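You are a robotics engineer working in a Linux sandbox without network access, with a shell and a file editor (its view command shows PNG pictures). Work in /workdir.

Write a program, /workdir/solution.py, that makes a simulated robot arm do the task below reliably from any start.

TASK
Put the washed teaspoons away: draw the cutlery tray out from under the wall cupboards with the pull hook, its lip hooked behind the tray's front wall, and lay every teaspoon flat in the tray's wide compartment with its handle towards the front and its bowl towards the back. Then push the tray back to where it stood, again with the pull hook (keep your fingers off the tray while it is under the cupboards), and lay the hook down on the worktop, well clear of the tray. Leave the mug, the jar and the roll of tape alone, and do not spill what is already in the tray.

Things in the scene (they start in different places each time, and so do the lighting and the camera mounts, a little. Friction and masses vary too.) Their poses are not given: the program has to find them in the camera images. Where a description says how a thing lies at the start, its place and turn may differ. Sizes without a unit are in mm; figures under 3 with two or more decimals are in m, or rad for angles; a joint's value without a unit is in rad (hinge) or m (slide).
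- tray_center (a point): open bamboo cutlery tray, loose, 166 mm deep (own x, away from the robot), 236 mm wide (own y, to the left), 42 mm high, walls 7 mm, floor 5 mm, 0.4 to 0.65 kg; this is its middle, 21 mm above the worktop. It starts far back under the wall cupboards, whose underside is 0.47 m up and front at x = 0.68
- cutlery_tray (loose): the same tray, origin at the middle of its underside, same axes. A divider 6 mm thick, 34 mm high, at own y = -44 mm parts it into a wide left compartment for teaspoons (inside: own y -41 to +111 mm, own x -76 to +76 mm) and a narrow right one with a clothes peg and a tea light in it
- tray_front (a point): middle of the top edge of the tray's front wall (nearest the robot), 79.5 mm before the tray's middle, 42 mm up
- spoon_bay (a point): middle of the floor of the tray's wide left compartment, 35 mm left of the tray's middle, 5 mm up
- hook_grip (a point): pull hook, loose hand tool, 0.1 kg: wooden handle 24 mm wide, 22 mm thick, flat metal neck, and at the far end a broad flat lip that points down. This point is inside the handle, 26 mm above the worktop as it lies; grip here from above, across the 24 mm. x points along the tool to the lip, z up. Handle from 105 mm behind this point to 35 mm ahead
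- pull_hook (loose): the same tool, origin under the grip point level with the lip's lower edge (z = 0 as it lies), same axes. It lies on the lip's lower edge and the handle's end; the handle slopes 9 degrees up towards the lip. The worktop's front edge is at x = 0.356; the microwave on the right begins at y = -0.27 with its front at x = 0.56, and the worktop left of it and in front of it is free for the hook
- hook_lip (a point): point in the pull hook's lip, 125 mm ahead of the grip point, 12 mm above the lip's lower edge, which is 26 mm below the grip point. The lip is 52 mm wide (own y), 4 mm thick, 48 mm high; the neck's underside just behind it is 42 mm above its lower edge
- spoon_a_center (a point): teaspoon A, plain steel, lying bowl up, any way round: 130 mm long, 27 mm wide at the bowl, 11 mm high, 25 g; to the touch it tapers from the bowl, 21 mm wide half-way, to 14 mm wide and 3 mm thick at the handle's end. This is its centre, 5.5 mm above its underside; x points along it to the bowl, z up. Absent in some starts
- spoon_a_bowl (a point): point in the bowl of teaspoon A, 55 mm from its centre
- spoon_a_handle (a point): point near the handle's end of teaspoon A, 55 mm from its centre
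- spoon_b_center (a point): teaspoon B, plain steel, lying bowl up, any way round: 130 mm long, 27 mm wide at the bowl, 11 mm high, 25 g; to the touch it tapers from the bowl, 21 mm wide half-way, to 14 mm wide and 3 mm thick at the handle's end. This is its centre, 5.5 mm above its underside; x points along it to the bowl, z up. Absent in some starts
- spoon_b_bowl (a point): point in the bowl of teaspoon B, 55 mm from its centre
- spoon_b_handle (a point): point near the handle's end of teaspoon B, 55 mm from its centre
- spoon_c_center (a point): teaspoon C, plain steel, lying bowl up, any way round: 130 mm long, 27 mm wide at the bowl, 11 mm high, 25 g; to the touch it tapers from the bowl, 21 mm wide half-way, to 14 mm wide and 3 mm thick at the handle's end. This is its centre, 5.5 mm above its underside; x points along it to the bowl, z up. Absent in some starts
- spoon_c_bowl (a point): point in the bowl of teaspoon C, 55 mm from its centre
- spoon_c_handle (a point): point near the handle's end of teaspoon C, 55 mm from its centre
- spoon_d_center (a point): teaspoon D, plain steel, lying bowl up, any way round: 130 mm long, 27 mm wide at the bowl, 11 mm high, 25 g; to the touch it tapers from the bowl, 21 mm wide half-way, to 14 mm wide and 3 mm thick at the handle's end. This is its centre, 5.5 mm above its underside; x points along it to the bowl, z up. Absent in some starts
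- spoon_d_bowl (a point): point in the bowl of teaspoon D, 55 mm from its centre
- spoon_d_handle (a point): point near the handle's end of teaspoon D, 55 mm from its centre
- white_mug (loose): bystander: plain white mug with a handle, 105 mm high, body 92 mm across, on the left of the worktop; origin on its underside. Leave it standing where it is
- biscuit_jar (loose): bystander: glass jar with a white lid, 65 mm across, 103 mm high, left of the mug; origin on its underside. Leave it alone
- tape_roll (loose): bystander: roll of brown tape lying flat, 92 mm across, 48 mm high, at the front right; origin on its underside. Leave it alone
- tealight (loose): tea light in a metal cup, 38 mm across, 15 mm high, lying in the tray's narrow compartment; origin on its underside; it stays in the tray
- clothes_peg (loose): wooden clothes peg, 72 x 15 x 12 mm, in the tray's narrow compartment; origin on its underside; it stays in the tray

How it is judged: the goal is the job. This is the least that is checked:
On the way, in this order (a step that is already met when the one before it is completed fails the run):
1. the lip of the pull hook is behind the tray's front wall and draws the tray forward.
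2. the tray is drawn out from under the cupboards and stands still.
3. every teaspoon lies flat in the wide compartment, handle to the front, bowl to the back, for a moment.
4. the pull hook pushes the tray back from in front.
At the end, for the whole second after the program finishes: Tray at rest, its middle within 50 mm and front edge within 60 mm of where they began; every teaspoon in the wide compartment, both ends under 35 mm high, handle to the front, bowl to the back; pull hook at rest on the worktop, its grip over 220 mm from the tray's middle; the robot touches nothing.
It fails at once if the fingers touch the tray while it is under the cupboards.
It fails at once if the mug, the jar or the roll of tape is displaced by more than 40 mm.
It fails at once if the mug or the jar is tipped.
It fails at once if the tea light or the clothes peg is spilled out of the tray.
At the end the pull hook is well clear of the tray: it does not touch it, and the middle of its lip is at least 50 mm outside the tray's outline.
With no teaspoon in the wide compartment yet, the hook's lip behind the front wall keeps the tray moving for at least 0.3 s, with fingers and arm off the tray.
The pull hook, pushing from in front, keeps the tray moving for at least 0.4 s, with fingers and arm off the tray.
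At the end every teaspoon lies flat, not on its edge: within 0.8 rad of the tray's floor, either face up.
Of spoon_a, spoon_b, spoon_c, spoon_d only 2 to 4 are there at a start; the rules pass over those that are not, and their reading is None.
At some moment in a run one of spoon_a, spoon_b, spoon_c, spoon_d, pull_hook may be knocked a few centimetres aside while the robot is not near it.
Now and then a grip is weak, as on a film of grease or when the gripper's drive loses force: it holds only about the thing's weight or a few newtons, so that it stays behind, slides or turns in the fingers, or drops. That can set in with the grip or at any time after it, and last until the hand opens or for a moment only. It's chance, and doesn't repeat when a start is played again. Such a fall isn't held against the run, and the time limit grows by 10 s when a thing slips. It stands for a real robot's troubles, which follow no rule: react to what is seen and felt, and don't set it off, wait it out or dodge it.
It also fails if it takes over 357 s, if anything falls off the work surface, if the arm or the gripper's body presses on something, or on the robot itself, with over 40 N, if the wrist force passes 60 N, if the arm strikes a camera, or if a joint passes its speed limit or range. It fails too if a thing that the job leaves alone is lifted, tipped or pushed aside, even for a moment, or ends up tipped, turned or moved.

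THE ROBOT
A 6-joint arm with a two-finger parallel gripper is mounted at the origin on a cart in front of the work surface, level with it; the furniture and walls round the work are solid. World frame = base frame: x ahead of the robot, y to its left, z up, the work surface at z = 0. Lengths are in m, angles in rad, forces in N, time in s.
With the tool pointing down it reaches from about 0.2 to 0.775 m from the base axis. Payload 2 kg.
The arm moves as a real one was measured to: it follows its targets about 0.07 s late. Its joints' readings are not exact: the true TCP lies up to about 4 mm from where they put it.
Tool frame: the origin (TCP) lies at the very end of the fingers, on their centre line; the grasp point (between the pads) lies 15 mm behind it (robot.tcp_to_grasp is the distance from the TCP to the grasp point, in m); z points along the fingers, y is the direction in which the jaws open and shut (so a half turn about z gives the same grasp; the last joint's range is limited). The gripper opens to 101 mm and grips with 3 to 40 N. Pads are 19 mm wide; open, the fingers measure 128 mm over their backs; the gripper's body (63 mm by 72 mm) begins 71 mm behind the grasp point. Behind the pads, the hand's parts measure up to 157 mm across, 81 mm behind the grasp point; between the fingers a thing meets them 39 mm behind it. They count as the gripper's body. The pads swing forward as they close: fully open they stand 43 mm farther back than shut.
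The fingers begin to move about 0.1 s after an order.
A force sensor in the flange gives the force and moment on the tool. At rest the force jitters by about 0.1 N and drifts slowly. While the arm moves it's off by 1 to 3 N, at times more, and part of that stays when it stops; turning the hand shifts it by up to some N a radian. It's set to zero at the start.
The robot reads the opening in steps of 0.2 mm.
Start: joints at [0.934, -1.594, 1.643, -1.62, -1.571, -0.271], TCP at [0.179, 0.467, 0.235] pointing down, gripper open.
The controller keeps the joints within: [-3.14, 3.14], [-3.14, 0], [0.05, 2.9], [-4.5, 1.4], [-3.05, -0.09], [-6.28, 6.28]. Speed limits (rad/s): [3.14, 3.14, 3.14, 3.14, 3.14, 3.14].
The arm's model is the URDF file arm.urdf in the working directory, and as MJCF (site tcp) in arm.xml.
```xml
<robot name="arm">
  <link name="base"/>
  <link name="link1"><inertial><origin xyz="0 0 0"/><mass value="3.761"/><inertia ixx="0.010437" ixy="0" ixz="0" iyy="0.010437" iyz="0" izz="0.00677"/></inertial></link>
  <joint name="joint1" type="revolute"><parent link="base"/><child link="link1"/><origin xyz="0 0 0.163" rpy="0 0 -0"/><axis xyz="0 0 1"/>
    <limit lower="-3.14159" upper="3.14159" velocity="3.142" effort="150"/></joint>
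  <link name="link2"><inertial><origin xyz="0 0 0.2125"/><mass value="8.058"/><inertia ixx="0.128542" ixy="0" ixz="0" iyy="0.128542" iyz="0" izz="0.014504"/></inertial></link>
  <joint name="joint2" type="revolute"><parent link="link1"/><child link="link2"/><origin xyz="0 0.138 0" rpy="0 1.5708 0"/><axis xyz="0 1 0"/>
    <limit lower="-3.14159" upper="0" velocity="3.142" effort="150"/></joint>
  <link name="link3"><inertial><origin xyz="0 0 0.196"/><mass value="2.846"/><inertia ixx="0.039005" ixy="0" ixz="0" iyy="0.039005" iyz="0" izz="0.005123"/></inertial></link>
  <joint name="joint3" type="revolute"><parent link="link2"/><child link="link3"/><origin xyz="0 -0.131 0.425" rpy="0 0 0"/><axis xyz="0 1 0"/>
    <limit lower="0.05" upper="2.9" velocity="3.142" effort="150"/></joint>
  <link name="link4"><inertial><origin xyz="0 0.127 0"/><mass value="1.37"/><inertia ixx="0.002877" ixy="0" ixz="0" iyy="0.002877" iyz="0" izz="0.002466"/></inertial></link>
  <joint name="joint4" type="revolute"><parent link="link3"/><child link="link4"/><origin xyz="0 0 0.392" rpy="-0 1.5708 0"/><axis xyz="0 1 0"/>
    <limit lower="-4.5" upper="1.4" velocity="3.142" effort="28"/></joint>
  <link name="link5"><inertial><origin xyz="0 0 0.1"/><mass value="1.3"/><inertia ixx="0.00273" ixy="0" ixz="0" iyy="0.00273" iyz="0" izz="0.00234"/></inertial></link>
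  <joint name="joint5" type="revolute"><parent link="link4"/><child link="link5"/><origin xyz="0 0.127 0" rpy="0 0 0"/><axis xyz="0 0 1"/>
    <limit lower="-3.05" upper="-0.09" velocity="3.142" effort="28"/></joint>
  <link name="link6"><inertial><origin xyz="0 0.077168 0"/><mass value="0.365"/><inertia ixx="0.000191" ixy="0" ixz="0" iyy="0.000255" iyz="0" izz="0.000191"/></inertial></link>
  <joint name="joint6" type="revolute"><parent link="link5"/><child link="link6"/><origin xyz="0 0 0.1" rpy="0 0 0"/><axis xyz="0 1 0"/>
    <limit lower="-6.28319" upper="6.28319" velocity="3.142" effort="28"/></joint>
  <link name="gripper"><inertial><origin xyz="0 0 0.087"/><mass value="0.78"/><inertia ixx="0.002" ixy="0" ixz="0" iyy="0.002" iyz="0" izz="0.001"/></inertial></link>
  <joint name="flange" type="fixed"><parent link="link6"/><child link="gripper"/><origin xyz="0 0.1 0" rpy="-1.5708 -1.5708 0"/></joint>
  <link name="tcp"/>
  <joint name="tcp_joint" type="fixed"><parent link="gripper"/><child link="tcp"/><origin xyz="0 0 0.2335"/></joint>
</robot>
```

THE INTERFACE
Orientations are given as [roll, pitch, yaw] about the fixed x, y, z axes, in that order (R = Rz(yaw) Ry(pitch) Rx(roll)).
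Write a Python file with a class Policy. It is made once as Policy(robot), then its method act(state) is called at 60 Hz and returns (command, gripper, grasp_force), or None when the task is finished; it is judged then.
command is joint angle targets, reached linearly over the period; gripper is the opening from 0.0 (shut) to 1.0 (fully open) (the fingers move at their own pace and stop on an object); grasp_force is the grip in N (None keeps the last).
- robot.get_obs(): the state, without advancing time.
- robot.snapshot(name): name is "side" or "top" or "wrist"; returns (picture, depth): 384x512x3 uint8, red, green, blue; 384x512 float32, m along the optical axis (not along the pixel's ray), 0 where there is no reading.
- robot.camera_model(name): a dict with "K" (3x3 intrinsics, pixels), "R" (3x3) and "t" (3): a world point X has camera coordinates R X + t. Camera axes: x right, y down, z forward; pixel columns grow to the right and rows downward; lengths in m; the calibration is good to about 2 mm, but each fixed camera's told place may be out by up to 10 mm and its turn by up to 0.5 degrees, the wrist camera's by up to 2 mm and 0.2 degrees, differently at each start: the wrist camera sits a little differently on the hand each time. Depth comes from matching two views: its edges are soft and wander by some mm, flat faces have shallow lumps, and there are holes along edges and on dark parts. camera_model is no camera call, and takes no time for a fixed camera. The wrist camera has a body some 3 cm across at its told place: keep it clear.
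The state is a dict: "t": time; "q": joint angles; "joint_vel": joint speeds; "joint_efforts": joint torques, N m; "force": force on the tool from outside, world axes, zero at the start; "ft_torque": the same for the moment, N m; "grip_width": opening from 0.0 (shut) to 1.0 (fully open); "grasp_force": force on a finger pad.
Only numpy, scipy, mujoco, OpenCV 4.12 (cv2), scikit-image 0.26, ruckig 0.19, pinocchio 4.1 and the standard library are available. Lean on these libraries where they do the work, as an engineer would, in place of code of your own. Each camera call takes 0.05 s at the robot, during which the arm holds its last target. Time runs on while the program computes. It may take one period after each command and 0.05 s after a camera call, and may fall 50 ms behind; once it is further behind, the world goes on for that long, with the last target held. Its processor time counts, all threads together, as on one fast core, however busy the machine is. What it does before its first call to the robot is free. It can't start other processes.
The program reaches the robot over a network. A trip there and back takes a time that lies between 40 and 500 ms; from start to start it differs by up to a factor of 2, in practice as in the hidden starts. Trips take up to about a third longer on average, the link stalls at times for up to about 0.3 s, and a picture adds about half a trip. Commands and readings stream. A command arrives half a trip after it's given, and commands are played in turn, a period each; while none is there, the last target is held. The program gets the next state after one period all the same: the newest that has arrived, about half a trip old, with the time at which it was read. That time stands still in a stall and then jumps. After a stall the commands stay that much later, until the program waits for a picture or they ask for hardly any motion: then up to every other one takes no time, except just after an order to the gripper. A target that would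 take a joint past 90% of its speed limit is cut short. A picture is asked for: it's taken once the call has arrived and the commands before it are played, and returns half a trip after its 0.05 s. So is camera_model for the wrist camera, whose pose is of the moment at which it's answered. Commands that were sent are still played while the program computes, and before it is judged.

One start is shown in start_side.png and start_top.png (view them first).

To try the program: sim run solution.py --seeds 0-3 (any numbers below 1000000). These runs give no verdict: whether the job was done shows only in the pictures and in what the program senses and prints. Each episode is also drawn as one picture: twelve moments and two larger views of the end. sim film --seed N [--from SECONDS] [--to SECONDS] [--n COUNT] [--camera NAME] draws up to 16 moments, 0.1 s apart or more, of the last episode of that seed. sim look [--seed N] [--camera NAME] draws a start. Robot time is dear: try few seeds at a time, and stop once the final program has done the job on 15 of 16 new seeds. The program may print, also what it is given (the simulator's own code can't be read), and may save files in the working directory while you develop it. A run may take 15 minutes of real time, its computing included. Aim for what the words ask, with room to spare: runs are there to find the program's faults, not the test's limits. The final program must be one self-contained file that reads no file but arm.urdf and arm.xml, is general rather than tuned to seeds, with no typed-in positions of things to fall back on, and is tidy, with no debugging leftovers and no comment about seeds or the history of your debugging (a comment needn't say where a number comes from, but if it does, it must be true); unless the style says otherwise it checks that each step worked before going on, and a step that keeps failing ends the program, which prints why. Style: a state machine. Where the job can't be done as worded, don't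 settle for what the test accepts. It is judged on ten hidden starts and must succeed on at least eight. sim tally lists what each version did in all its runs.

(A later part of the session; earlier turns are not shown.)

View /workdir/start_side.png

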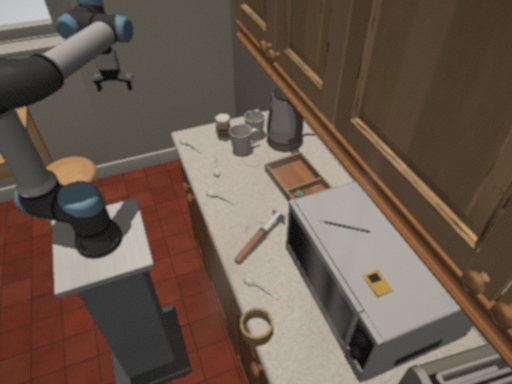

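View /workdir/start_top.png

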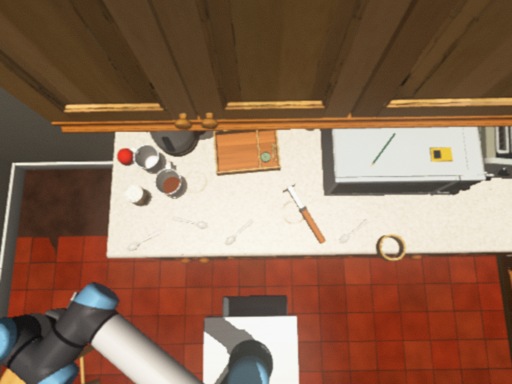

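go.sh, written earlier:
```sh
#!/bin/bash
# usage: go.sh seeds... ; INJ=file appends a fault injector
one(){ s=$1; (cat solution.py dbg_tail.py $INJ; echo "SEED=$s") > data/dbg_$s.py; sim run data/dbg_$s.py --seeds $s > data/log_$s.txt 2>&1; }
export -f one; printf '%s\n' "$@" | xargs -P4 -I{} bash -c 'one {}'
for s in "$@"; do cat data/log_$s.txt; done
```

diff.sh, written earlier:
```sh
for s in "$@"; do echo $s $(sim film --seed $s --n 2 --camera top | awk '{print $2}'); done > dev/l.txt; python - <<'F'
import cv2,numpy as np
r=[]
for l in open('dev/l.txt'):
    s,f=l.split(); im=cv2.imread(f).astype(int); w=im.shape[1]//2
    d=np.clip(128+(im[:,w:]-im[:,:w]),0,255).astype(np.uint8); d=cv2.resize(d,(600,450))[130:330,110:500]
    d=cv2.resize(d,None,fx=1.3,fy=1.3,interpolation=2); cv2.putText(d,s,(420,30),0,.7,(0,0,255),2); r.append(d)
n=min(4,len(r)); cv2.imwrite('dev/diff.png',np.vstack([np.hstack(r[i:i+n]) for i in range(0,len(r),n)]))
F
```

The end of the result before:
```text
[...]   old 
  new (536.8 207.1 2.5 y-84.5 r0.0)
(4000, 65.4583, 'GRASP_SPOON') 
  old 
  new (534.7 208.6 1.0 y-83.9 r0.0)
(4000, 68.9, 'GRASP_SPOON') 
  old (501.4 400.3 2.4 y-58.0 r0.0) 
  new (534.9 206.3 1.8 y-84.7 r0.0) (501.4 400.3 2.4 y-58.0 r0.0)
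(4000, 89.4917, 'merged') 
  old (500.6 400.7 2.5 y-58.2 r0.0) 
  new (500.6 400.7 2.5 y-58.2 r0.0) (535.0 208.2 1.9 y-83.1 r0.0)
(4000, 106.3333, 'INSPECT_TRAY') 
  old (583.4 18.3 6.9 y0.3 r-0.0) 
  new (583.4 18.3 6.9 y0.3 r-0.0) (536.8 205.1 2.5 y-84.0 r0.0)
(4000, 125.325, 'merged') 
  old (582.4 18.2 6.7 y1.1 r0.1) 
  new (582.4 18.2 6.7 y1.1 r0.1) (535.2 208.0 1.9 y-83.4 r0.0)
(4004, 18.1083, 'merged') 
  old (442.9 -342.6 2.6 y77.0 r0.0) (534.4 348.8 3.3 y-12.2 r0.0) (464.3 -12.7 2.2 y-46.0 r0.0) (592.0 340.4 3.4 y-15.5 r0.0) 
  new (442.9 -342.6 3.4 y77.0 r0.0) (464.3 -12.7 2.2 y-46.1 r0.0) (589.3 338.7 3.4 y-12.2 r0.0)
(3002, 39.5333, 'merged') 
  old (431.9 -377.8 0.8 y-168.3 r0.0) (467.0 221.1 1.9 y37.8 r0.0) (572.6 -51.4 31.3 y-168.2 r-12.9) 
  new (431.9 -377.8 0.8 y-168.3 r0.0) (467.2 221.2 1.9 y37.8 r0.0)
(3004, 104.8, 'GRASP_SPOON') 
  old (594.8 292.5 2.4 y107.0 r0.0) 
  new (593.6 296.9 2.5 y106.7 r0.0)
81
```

```bash
cd /workdir && ./go.sh 4000 4004 2006 2008; bash dev/diff.sh 4000 4004 2006 2008; sim tally | tail -5
```

View /workdir/dev/diff.png

```text
seed 4000: ran (156.41 s, 5.5 s of it while the program computed)
  peaks (forces smoothed over 0.04 s; joint_speed as a share of its limit): {'wrist_N': 5.64, 'joint_speed': 0.59}
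  printed:
     18.0 s  SURVEY F4 tray (724.1 13.6 4.3 y3.1 r0.0) hook (518.9 -191.9 30.7 y4.5 r-0.2) spoons (481.9 231.7 3.9 y-107.9 r0.0) (499.6 400.7 4.5 y-58.4 r0.0) 
     32.7 s  FEEL_WORKTOP F6 2.2 
     35.8 s  INSPECT_LANE F3  
     43.2 s  GRASP_SPOON F5 w=24.6 f=12.8 (45.0 0.0 0.9 y0.0 r-8.6) 
     51.7 s  SET_SPOON_ASIDE F3  
     53.6 s  INSPECT_LANE F3  
     57.8 s  GRASP_HOOK F2 w=23.7 f=16.1 (4.2 -0.0 -19.6 y-0.0 r12.0) 
     69.8 s  DRAW_TRAY F4  [-0.5 -0.8 r0.1] [-0.5 0.0 r-0.0] [-0.5 -0.1 r0.0] [2.5 0.3 r0.0] [-0.5 -0.0 r-0.0] [-0.5 -0.0 r-0.0]
     76.7 s  PARK_HOOK F3 (501.4 -184.4 28.8 y-0.3 r-0.3) [-0.5 -0.1 r-0.0]
     79.0 s  INSPECT_TRAY F3 tray (583.2 9.9 1.9 y-0.1 r0.0) in:  n=2 
     84.5 s  GRASP_SPOON F5 w=21.5 f=12.7 (8.0 0.0 0.9 y0.0 r8.6) 
     91.0 s  STOW_SPOON F5  [0.4 -0.9 r1.0] [-0.3 0.1 r0.3]
     93.7 s  INSPECT_TRAY F2 tray (583.2 9.9 1.9 y-0.1 r0.0) in: (0.7 8.4 5.0 y0.2 r-0.1) n=2 
    100.2 s  GRASP_SPOON F5 w=21.5 f=12.8 (8.0 0.0 0.9 y0.0 r8.6) 
    107.5 s  STOW_SPOON F4  [0.4 -1.0 r0.8] [-0.3 0.1 r0.2]
    110.2 s  INSPECT_TRAY F3 tray (583.2 9.8 1.9 y-0.2 r0.0) in: (1.0 8.4 4.9 y0.2 r-0.2) (1.9 58.4 5.0 y0.3 r-0.3) n=2 
    129.1 s  SURVEY F3 tray (583.2 9.8 1.9 y-0.0 r0.0) hook (499.2 -183.4 28.7 y0.1 r-0.1) spoons (583.0 18.1 6.7 y0.9 r0.1) (583.6 68.3 6.8 y0.6 r0.1) 
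    133.9 s  GRASP_HOOK F3 w=23.7 f=16.1 (4.2 -0.0 -19.6 y-0.0 r12.0) 
    144.4 s  PUSH_TRAY F4  [-0.5 -0.8 r0.2] [-0.5 0.0 r-0.1] [1.0 0.1 r0.0] [-0.5 -0.1 r0.0]
    150.5 s  PARK_HOOK F4 (501.6 -184.2 28.6 y-0.3 r-0.1) [-0.5 -0.0 r-0.1]
    152.9 s  INSPECT_TRAY F2 tray (723.9 13.5 2.4 y3.0 r0.0) in: (3.5 58.4 5.3 y0.3 r-0.4) (1.6 8.4 5.0 y-0.2 r0.1) n=2 
    154.9 s  finished: 2 of 2 spoons seen in the tray, which is 0 mm from where it stood
    154.9 s  INSPECT_HOOK F3  
seed 4000 drawn, picture: /workdir/pics/film_109_4000.png
1 run
seed 4004: ran (169.64 s, 6.1 s of it while the program computed)
  peaks (forces smoothed over 0.04 s; joint_speed as a share of its limit): {'wrist_N': 7.6, 'joint_speed': 0.62}
  printed:
     18.5 s  SURVEY F5 tray (734.4 11.2 3.5 y-5.3 r0.0) hook (511.6 -161.3 29.9 y-15.4 r-0.2) spoons (442.9 -342.6 3.4 y77.0 r0.0) (464.3 -12.7 2.2 y-46.1 r0.0) (589.3 338.7 3.4 y-12.2 r0.0) 
     32.5 s  FEEL_WORKTOP F8 1.2 
     37.6 s  GRASP_SPOON F5 w=21.7 f=13.0 (8.0 0.0 0.9 y0.0 r8.6) 
     44.9 s  SET_SPOON_ASIDE F5  
     47.0 s  INSPECT_LANE F3  
     51.1 s  GRASP_HOOK F3 w=23.7 f=16.3 (4.2 0.0 -19.6 y0.0 r12.0) 
     65.7 s  DRAW_TRAY F3  [2.5 0.4 r0.1] [-0.5 -0.1 r0.0] [-0.5 -0.1 r0.0] [-0.5 -0.0 r-0.0] [-0.5 -0.0 r0.0] [-0.5 -0.1 r0.0] [2.5 0.3 r-0.0]
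     72.6 s  PARK_HOOK F3 (499.4 -195.4 28.7 y0.2 r-0.1) [-0.5 -0.1 r-0.0]
     74.8 s  INSPECT_TRAY F3 tray (585.2 -10.0 1.8 y0.3 r0.0) in:  n=3 
     80.3 s  GRASP_SPOON F5 w=21.7 f=12.7 (8.0 -0.0 0.9 y0.0 r8.6) 
     86.9 s  STOW_SPOON F4  [-0.7 -0.4 r1.2] [-0.1 -0.1 r-0.2]
     89.6 s  INSPECT_TRAY F3 tray (585.1 -10.2 1.8 y0.3 r0.0) in: (1.1 -11.5 4.9 y-0.2 r-0.0) n=3 
     96.3 s  GRASP_SPOON F4 w=21.7 f=12.3 (8.0 -0.0 0.9 y0.0 r8.6) 
    103.9 s  STOW_SPOON F3  [-1.6 -0.2 r1.0] [0.2 0.1 r0.2]
    106.9 s  INSPECT_TRAY F3 tray (585.1 -10.1 1.8 y0.2 r0.0) in: (1.0 -11.6 4.8 y-0.2 r0.1) (2.1 76.7 4.9 y-0.3 r-0.2) n=3 
    113.6 s  GRASP_SPOON F6 w=21.7 f=12.5 (8.0 -0.0 0.9 y-0.0 r8.6) 
    121.8 s  STOW_SPOON F4  [-1.8 -0.4 r1.2] [-0.1 0.0 r0.0]
    124.5 s  INSPECT_TRAY F2 tray (585.2 -10.0 1.8 y0.2 r0.0) in: (1.3 32.2 5.1 y-0.1 r-0.0) (1.1 -11.7 4.8 y-0.2 r0.0) (2.0 76.6 5.0 y-0.3 r-0.0) n=3 
    140.5 s  SURVEY F4 tray (585.1 -10.1 1.8 y0.2 r0.0) hook (498.7 -194.9 28.7 y0.6 r-0.1) spoons (586.0 21.9 6.6 y1.0 r-0.1) (585.3 -21.9 6.7 y0.5 r0.2) (585.8 66.6 6.7 y0.2 r-0.0) 
    145.2 s  GRASP_HOOK F3 w=23.7 f=16.4 (4.2 0.0 -19.6 y-0.0 r12.0) 
    156.8 s  PUSH_TRAY F3  [2.5 -0.1 r-0.0] [-0.5 0.0 r-0.1] [-0.5 -0.1 r0.0] [-0.5 -0.1 r0.0] [-0.5 -0.1 r-0.0]
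    163.5 s  PARK_HOOK F4 (499.7 -195.4 28.8 y0.4 r-0.2) [2.5 0.3 r-0.0]
    166.0 s  INSPECT_TRAY F2 tray (735.0 10.4 2.4 y-5.0 r0.0) in: (3.0 76.9 5.1 y-0.2 r-0.0) (3.7 32.5 5.2 y-0.1 r-0.2) (2.3 -11.4 4.8 y-0.2 r-0.2) n=3 
    168.2 s  finished: 3 of 3 spoons seen in the tray, which is 1 mm from where it stood
    168.2 s  INSPECT_HOOK F3  
seed 4004 drawn, picture: /workdir/pics/film_110_4004.png
1 run
seed 2006: ran (143.03 s, 4.84 s of it while the program computed)
  peaks (forces smoothed over 0.04 s; joint_speed as a share of its limit): {'wrist_N': 8.38, 'joint_speed': 0.53}
  printed:
     18.5 s  SURVEY F6 tray (764.2 4.3 4.6 y-2.4 r0.0) hook (485.3 -151.5 30.7 y-14.6 r-0.2) spoons (406.0 -331.4 5.4 y-93.4 r0.0) (483.6 339.7 4.7 y-6.4 r0.0) 
     33.9 s  FEEL_WORKTOP F8 3.0 
     36.2 s  INSPECT_LANE F3  
     40.3 s  GRASP_HOOK F3 w=23.7 f=16.1 (4.2 0.0 -19.6 y-0.0 r12.0) 
     53.6 s  DRAW_TRAY F3  [-0.5 -0.8 r-0.0] [2.5 0.4 r-0.1] [-0.5 -0.1 r0.0] [-0.5 -0.1 r-0.0] [-0.5 -0.0 r0.0] [-0.5 -0.1 r0.0] [-0.5 -0.0 r-0.0]
     60.6 s  PARK_HOOK F3 (498.7 -183.2 28.4 y-0.3 r-0.1) [2.5 0.3 r0.0]
     62.8 s  INSPECT_TRAY F2 tray (584.2 8.2 1.8 y-0.2 r0.0) in:  n=2 
     70.4 s  GRASP_SPOON F3 w=21.1 f=12.3 (8.0 0.0 0.9 y-0.0 r8.6) 
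     76.9 s  STOW_SPOON F3  [1.5 -0.6 r1.2] [0.7 -0.0 r-0.1]
     79.6 s  INSPECT_TRAY F3 tray (584.3 8.3 1.8 y-0.1 r0.0) in: (1.1 9.1 4.8 y0.5 r0.0) n=2 
     85.0 s  GRASP_SPOON F4 w=21.5 f=12.8 (8.0 -0.0 0.9 y-0.0 r8.6) 
     92.1 s  STOW_SPOON F4  [-1.3 -0.8 r1.1] [1.5 -1.4 r0.1]
     94.9 s  INSPECT_TRAY F3 tray (584.3 8.5 1.8 y-0.1 r0.0) in: (0.7 8.8 4.9 y0.6 r-0.0) (0.8 59.0 5.2 y-1.2 r0.1) n=2 
    113.8 s  SURVEY F5 tray (584.2 8.3 1.8 y-0.1 r0.0) hook (499.2 -181.9 28.3 y0.3 r-0.1) spoons (585.0 67.8 6.8 y-1.1 r0.0) (584.2 17.4 6.5 y1.3 r0.2) 
    118.7 s  GRASP_HOOK F3 w=23.7 f=16.1 (4.2 -0.0 -19.6 y-0.0 r12.0) 
    130.7 s  PUSH_TRAY F3  [2.5 -0.6 r-0.1] [-0.5 -0.1 r-0.0] [-0.5 -0.1 r0.0] [-0.5 -0.1 r0.0] [-0.5 -0.1 r0.0]
    136.9 s  PARK_HOOK F3 (498.7 -183.5 28.6 y-0.4 r0.0) [2.5 0.4 r-0.0]
    139.4 s  INSPECT_TRAY F2 tray (764.3 4.0 2.1 y-2.4 r0.0) in: (3.2 59.3 5.3 y-1.1 r-0.1) (2.5 9.4 4.9 y0.6 r-0.2) n=2 
    141.5 s  finished: 2 of 2 spoons seen in the tray, which is 0 mm from where it stood
    141.5 s  INSPECT_HOOK F2  
seed 2006 drawn, picture: /workdir/pics/film_108_2006.png
1 run
seed 2008: ran (166.07 s, 6.29 s of it while the program computed)
  peaks (forces smoothed over 0.04 s; joint_speed as a share of its limit): {'wrist_N': 6.72, 'joint_speed': 0.62}
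  printed:
     18.3 s  SURVEY F4 tray (735.4 -25.8 2.3 y-7.4 r0.0) hook (479.6 -94.2 28.8 y18.5 r-0.1) spoons (470.7 90.7 1.7 y-104.8 r0.0) (476.1 -366.5 2.1 y-119.7 r0.0) (530.7 232.6 1.9 y139.3 r0.0) 
     32.6 s  FEEL_WORKTOP F6 1.2 
     37.8 s  GRASP_SPOON F7 w=21.5 f=12.6 (8.0 0.0 0.9 y0.0 r8.6) 
     43.4 s  SET_SPOON_ASIDE F4  
     47.0 s  INSPECT_LANE F4  
     51.0 s  GRASP_HOOK F3 w=23.7 f=16.4 (4.2 -0.0 -19.6 y-0.0 r12.0) 
     62.9 s  DRAW_TRAY F3  [-0.5 0.3 r0.1] [-0.5 -0.1 r0.0] [-0.5 -0.1 r0.0] [-0.5 -0.1 r-0.0] [-0.5 -0.0 r0.0] [2.5 0.3 r0.0] [-0.5 -0.0 r-0.0]
     69.7 s  PARK_HOOK F4 (499.6 -200.2 28.3 y0.1 r-0.2) [-0.5 -0.1 r-0.1]
     71.9 s  INSPECT_TRAY F3 tray (583.2 -15.3 1.2 y-0.1 r0.0) in:  n=3 
     78.6 s  GRASP_SPOON F6 w=21.5 f=12.6 (8.0 0.0 0.9 y0.0 r8.6) 
     86.2 s  STOW_SPOON F5  [-1.1 -0.0 r0.9] [0.1 -0.1 r-0.2]
     88.8 s  INSPECT_TRAY F3 tray (583.2 -15.3 1.2 y-0.1 r0.0) in: (0.7 -11.4 5.0 y-0.6 r-0.0) n=3 
     96.0 s  GRASP_SPOON F6 w=24.6 f=12.2 (34.0 -0.0 0.9 y-0.0 r8.6) 
    103.4 s  STOW_SPOON F5  [-1.4 -0.7 r1.2] [0.6 -0.1 r-0.3]
    106.3 s  INSPECT_TRAY F3 tray (583.2 -15.3 1.2 y-0.3 r0.0) in: (0.9 -11.2 5.1 y-0.4 r-0.0) (2.5 76.5 5.2 y0.3 r-0.2) n=3 
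    112.1 s  GRASP_SPOON F4 w=24.6 f=12.8 (34.0 0.0 0.9 y0.0 r8.6) 
    119.7 s  STOW_SPOON F5  [-2.5 -0.4 r0.8] [-0.0 -0.0 r-0.1]
    122.5 s  INSPECT_TRAY F3 tray (583.2 -15.4 1.2 y-0.3 r0.0) in: (2.1 33.1 5.1 y-1.0 r-0.0) (1.7 76.7 5.1 y0.4 r0.2) (0.7 -11.1 5.0 y-0.4 r0.0) n=3 
    137.7 s  SURVEY F3 tray (583.0 -15.5 1.2 y-0.1 r0.0) hook (502.0 -199.3 28.2 y0.1 r-0.1) spoons (585.0 17.7 6.1 y-0.2 r-0.1) (582.7 -26.7 5.9 y0.0 r0.1) (584.4 61.3 6.1 y0.8 r0.0) 
    142.7 s  GRASP_HOOK F3 w=23.7 f=16.4 (4.2 -0.0 -19.6 y-0.0 r12.0) 
    154.0 s  PUSH_TRAY F4  [-0.5 0.3 r0.2] [-0.5 -0.0 r0.0] [-0.5 -0.1 r0.1] [-0.5 -0.1 r0.0] [-0.5 -0.1 r0.0]
    160.2 s  PARK_HOOK F4 (501.7 -200.2 28.3 y0.1 r-0.2) [-0.5 -0.1 r-0.1]
    162.5 s  INSPECT_TRAY F3 tray (735.9 -26.0 1.2 y-7.3 r0.0) in: (3.8 33.7 5.1 y-0.9 r-0.1) (3.4 77.0 5.5 y0.6 r-0.1) (2.4 -11.0 5.1 y-0.6 r-0.1) n=3 
    164.6 s  finished: 3 of 3 spoons seen in the tray, which is 1 mm from where it stood
    164.6 s  INSPECT_HOOK F2  
seed 2008 drawn, picture: /workdir/pics/film_107_2008.png
1 run
version 56, data/dbg_2006.py: 1 runs, on seeds 2006; peak wrist force 8 N, highest fall 0 mm, largest shift of a thing to be left alone 2 mm
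version 57, data/dbg_4000.py: 1 runs, on seeds 4000; peak wrist force 6 N, highest fall 0 mm, largest shift of a thing to be left alone 2 mm
version 58, data/dbg_4004.py: 1 runs, on seeds 4004; peak wrist force 8 N, highest fall 1 mm, largest shift of a thing to be left alone 1 mm
version 59, data/dbg_2008.py: 1 runs, on seeds 2008; peak wrist force 7 N, highest fall 1 mm, largest shift of a thing to be left alone 1 mm
The program as it stands hasn't run.
```

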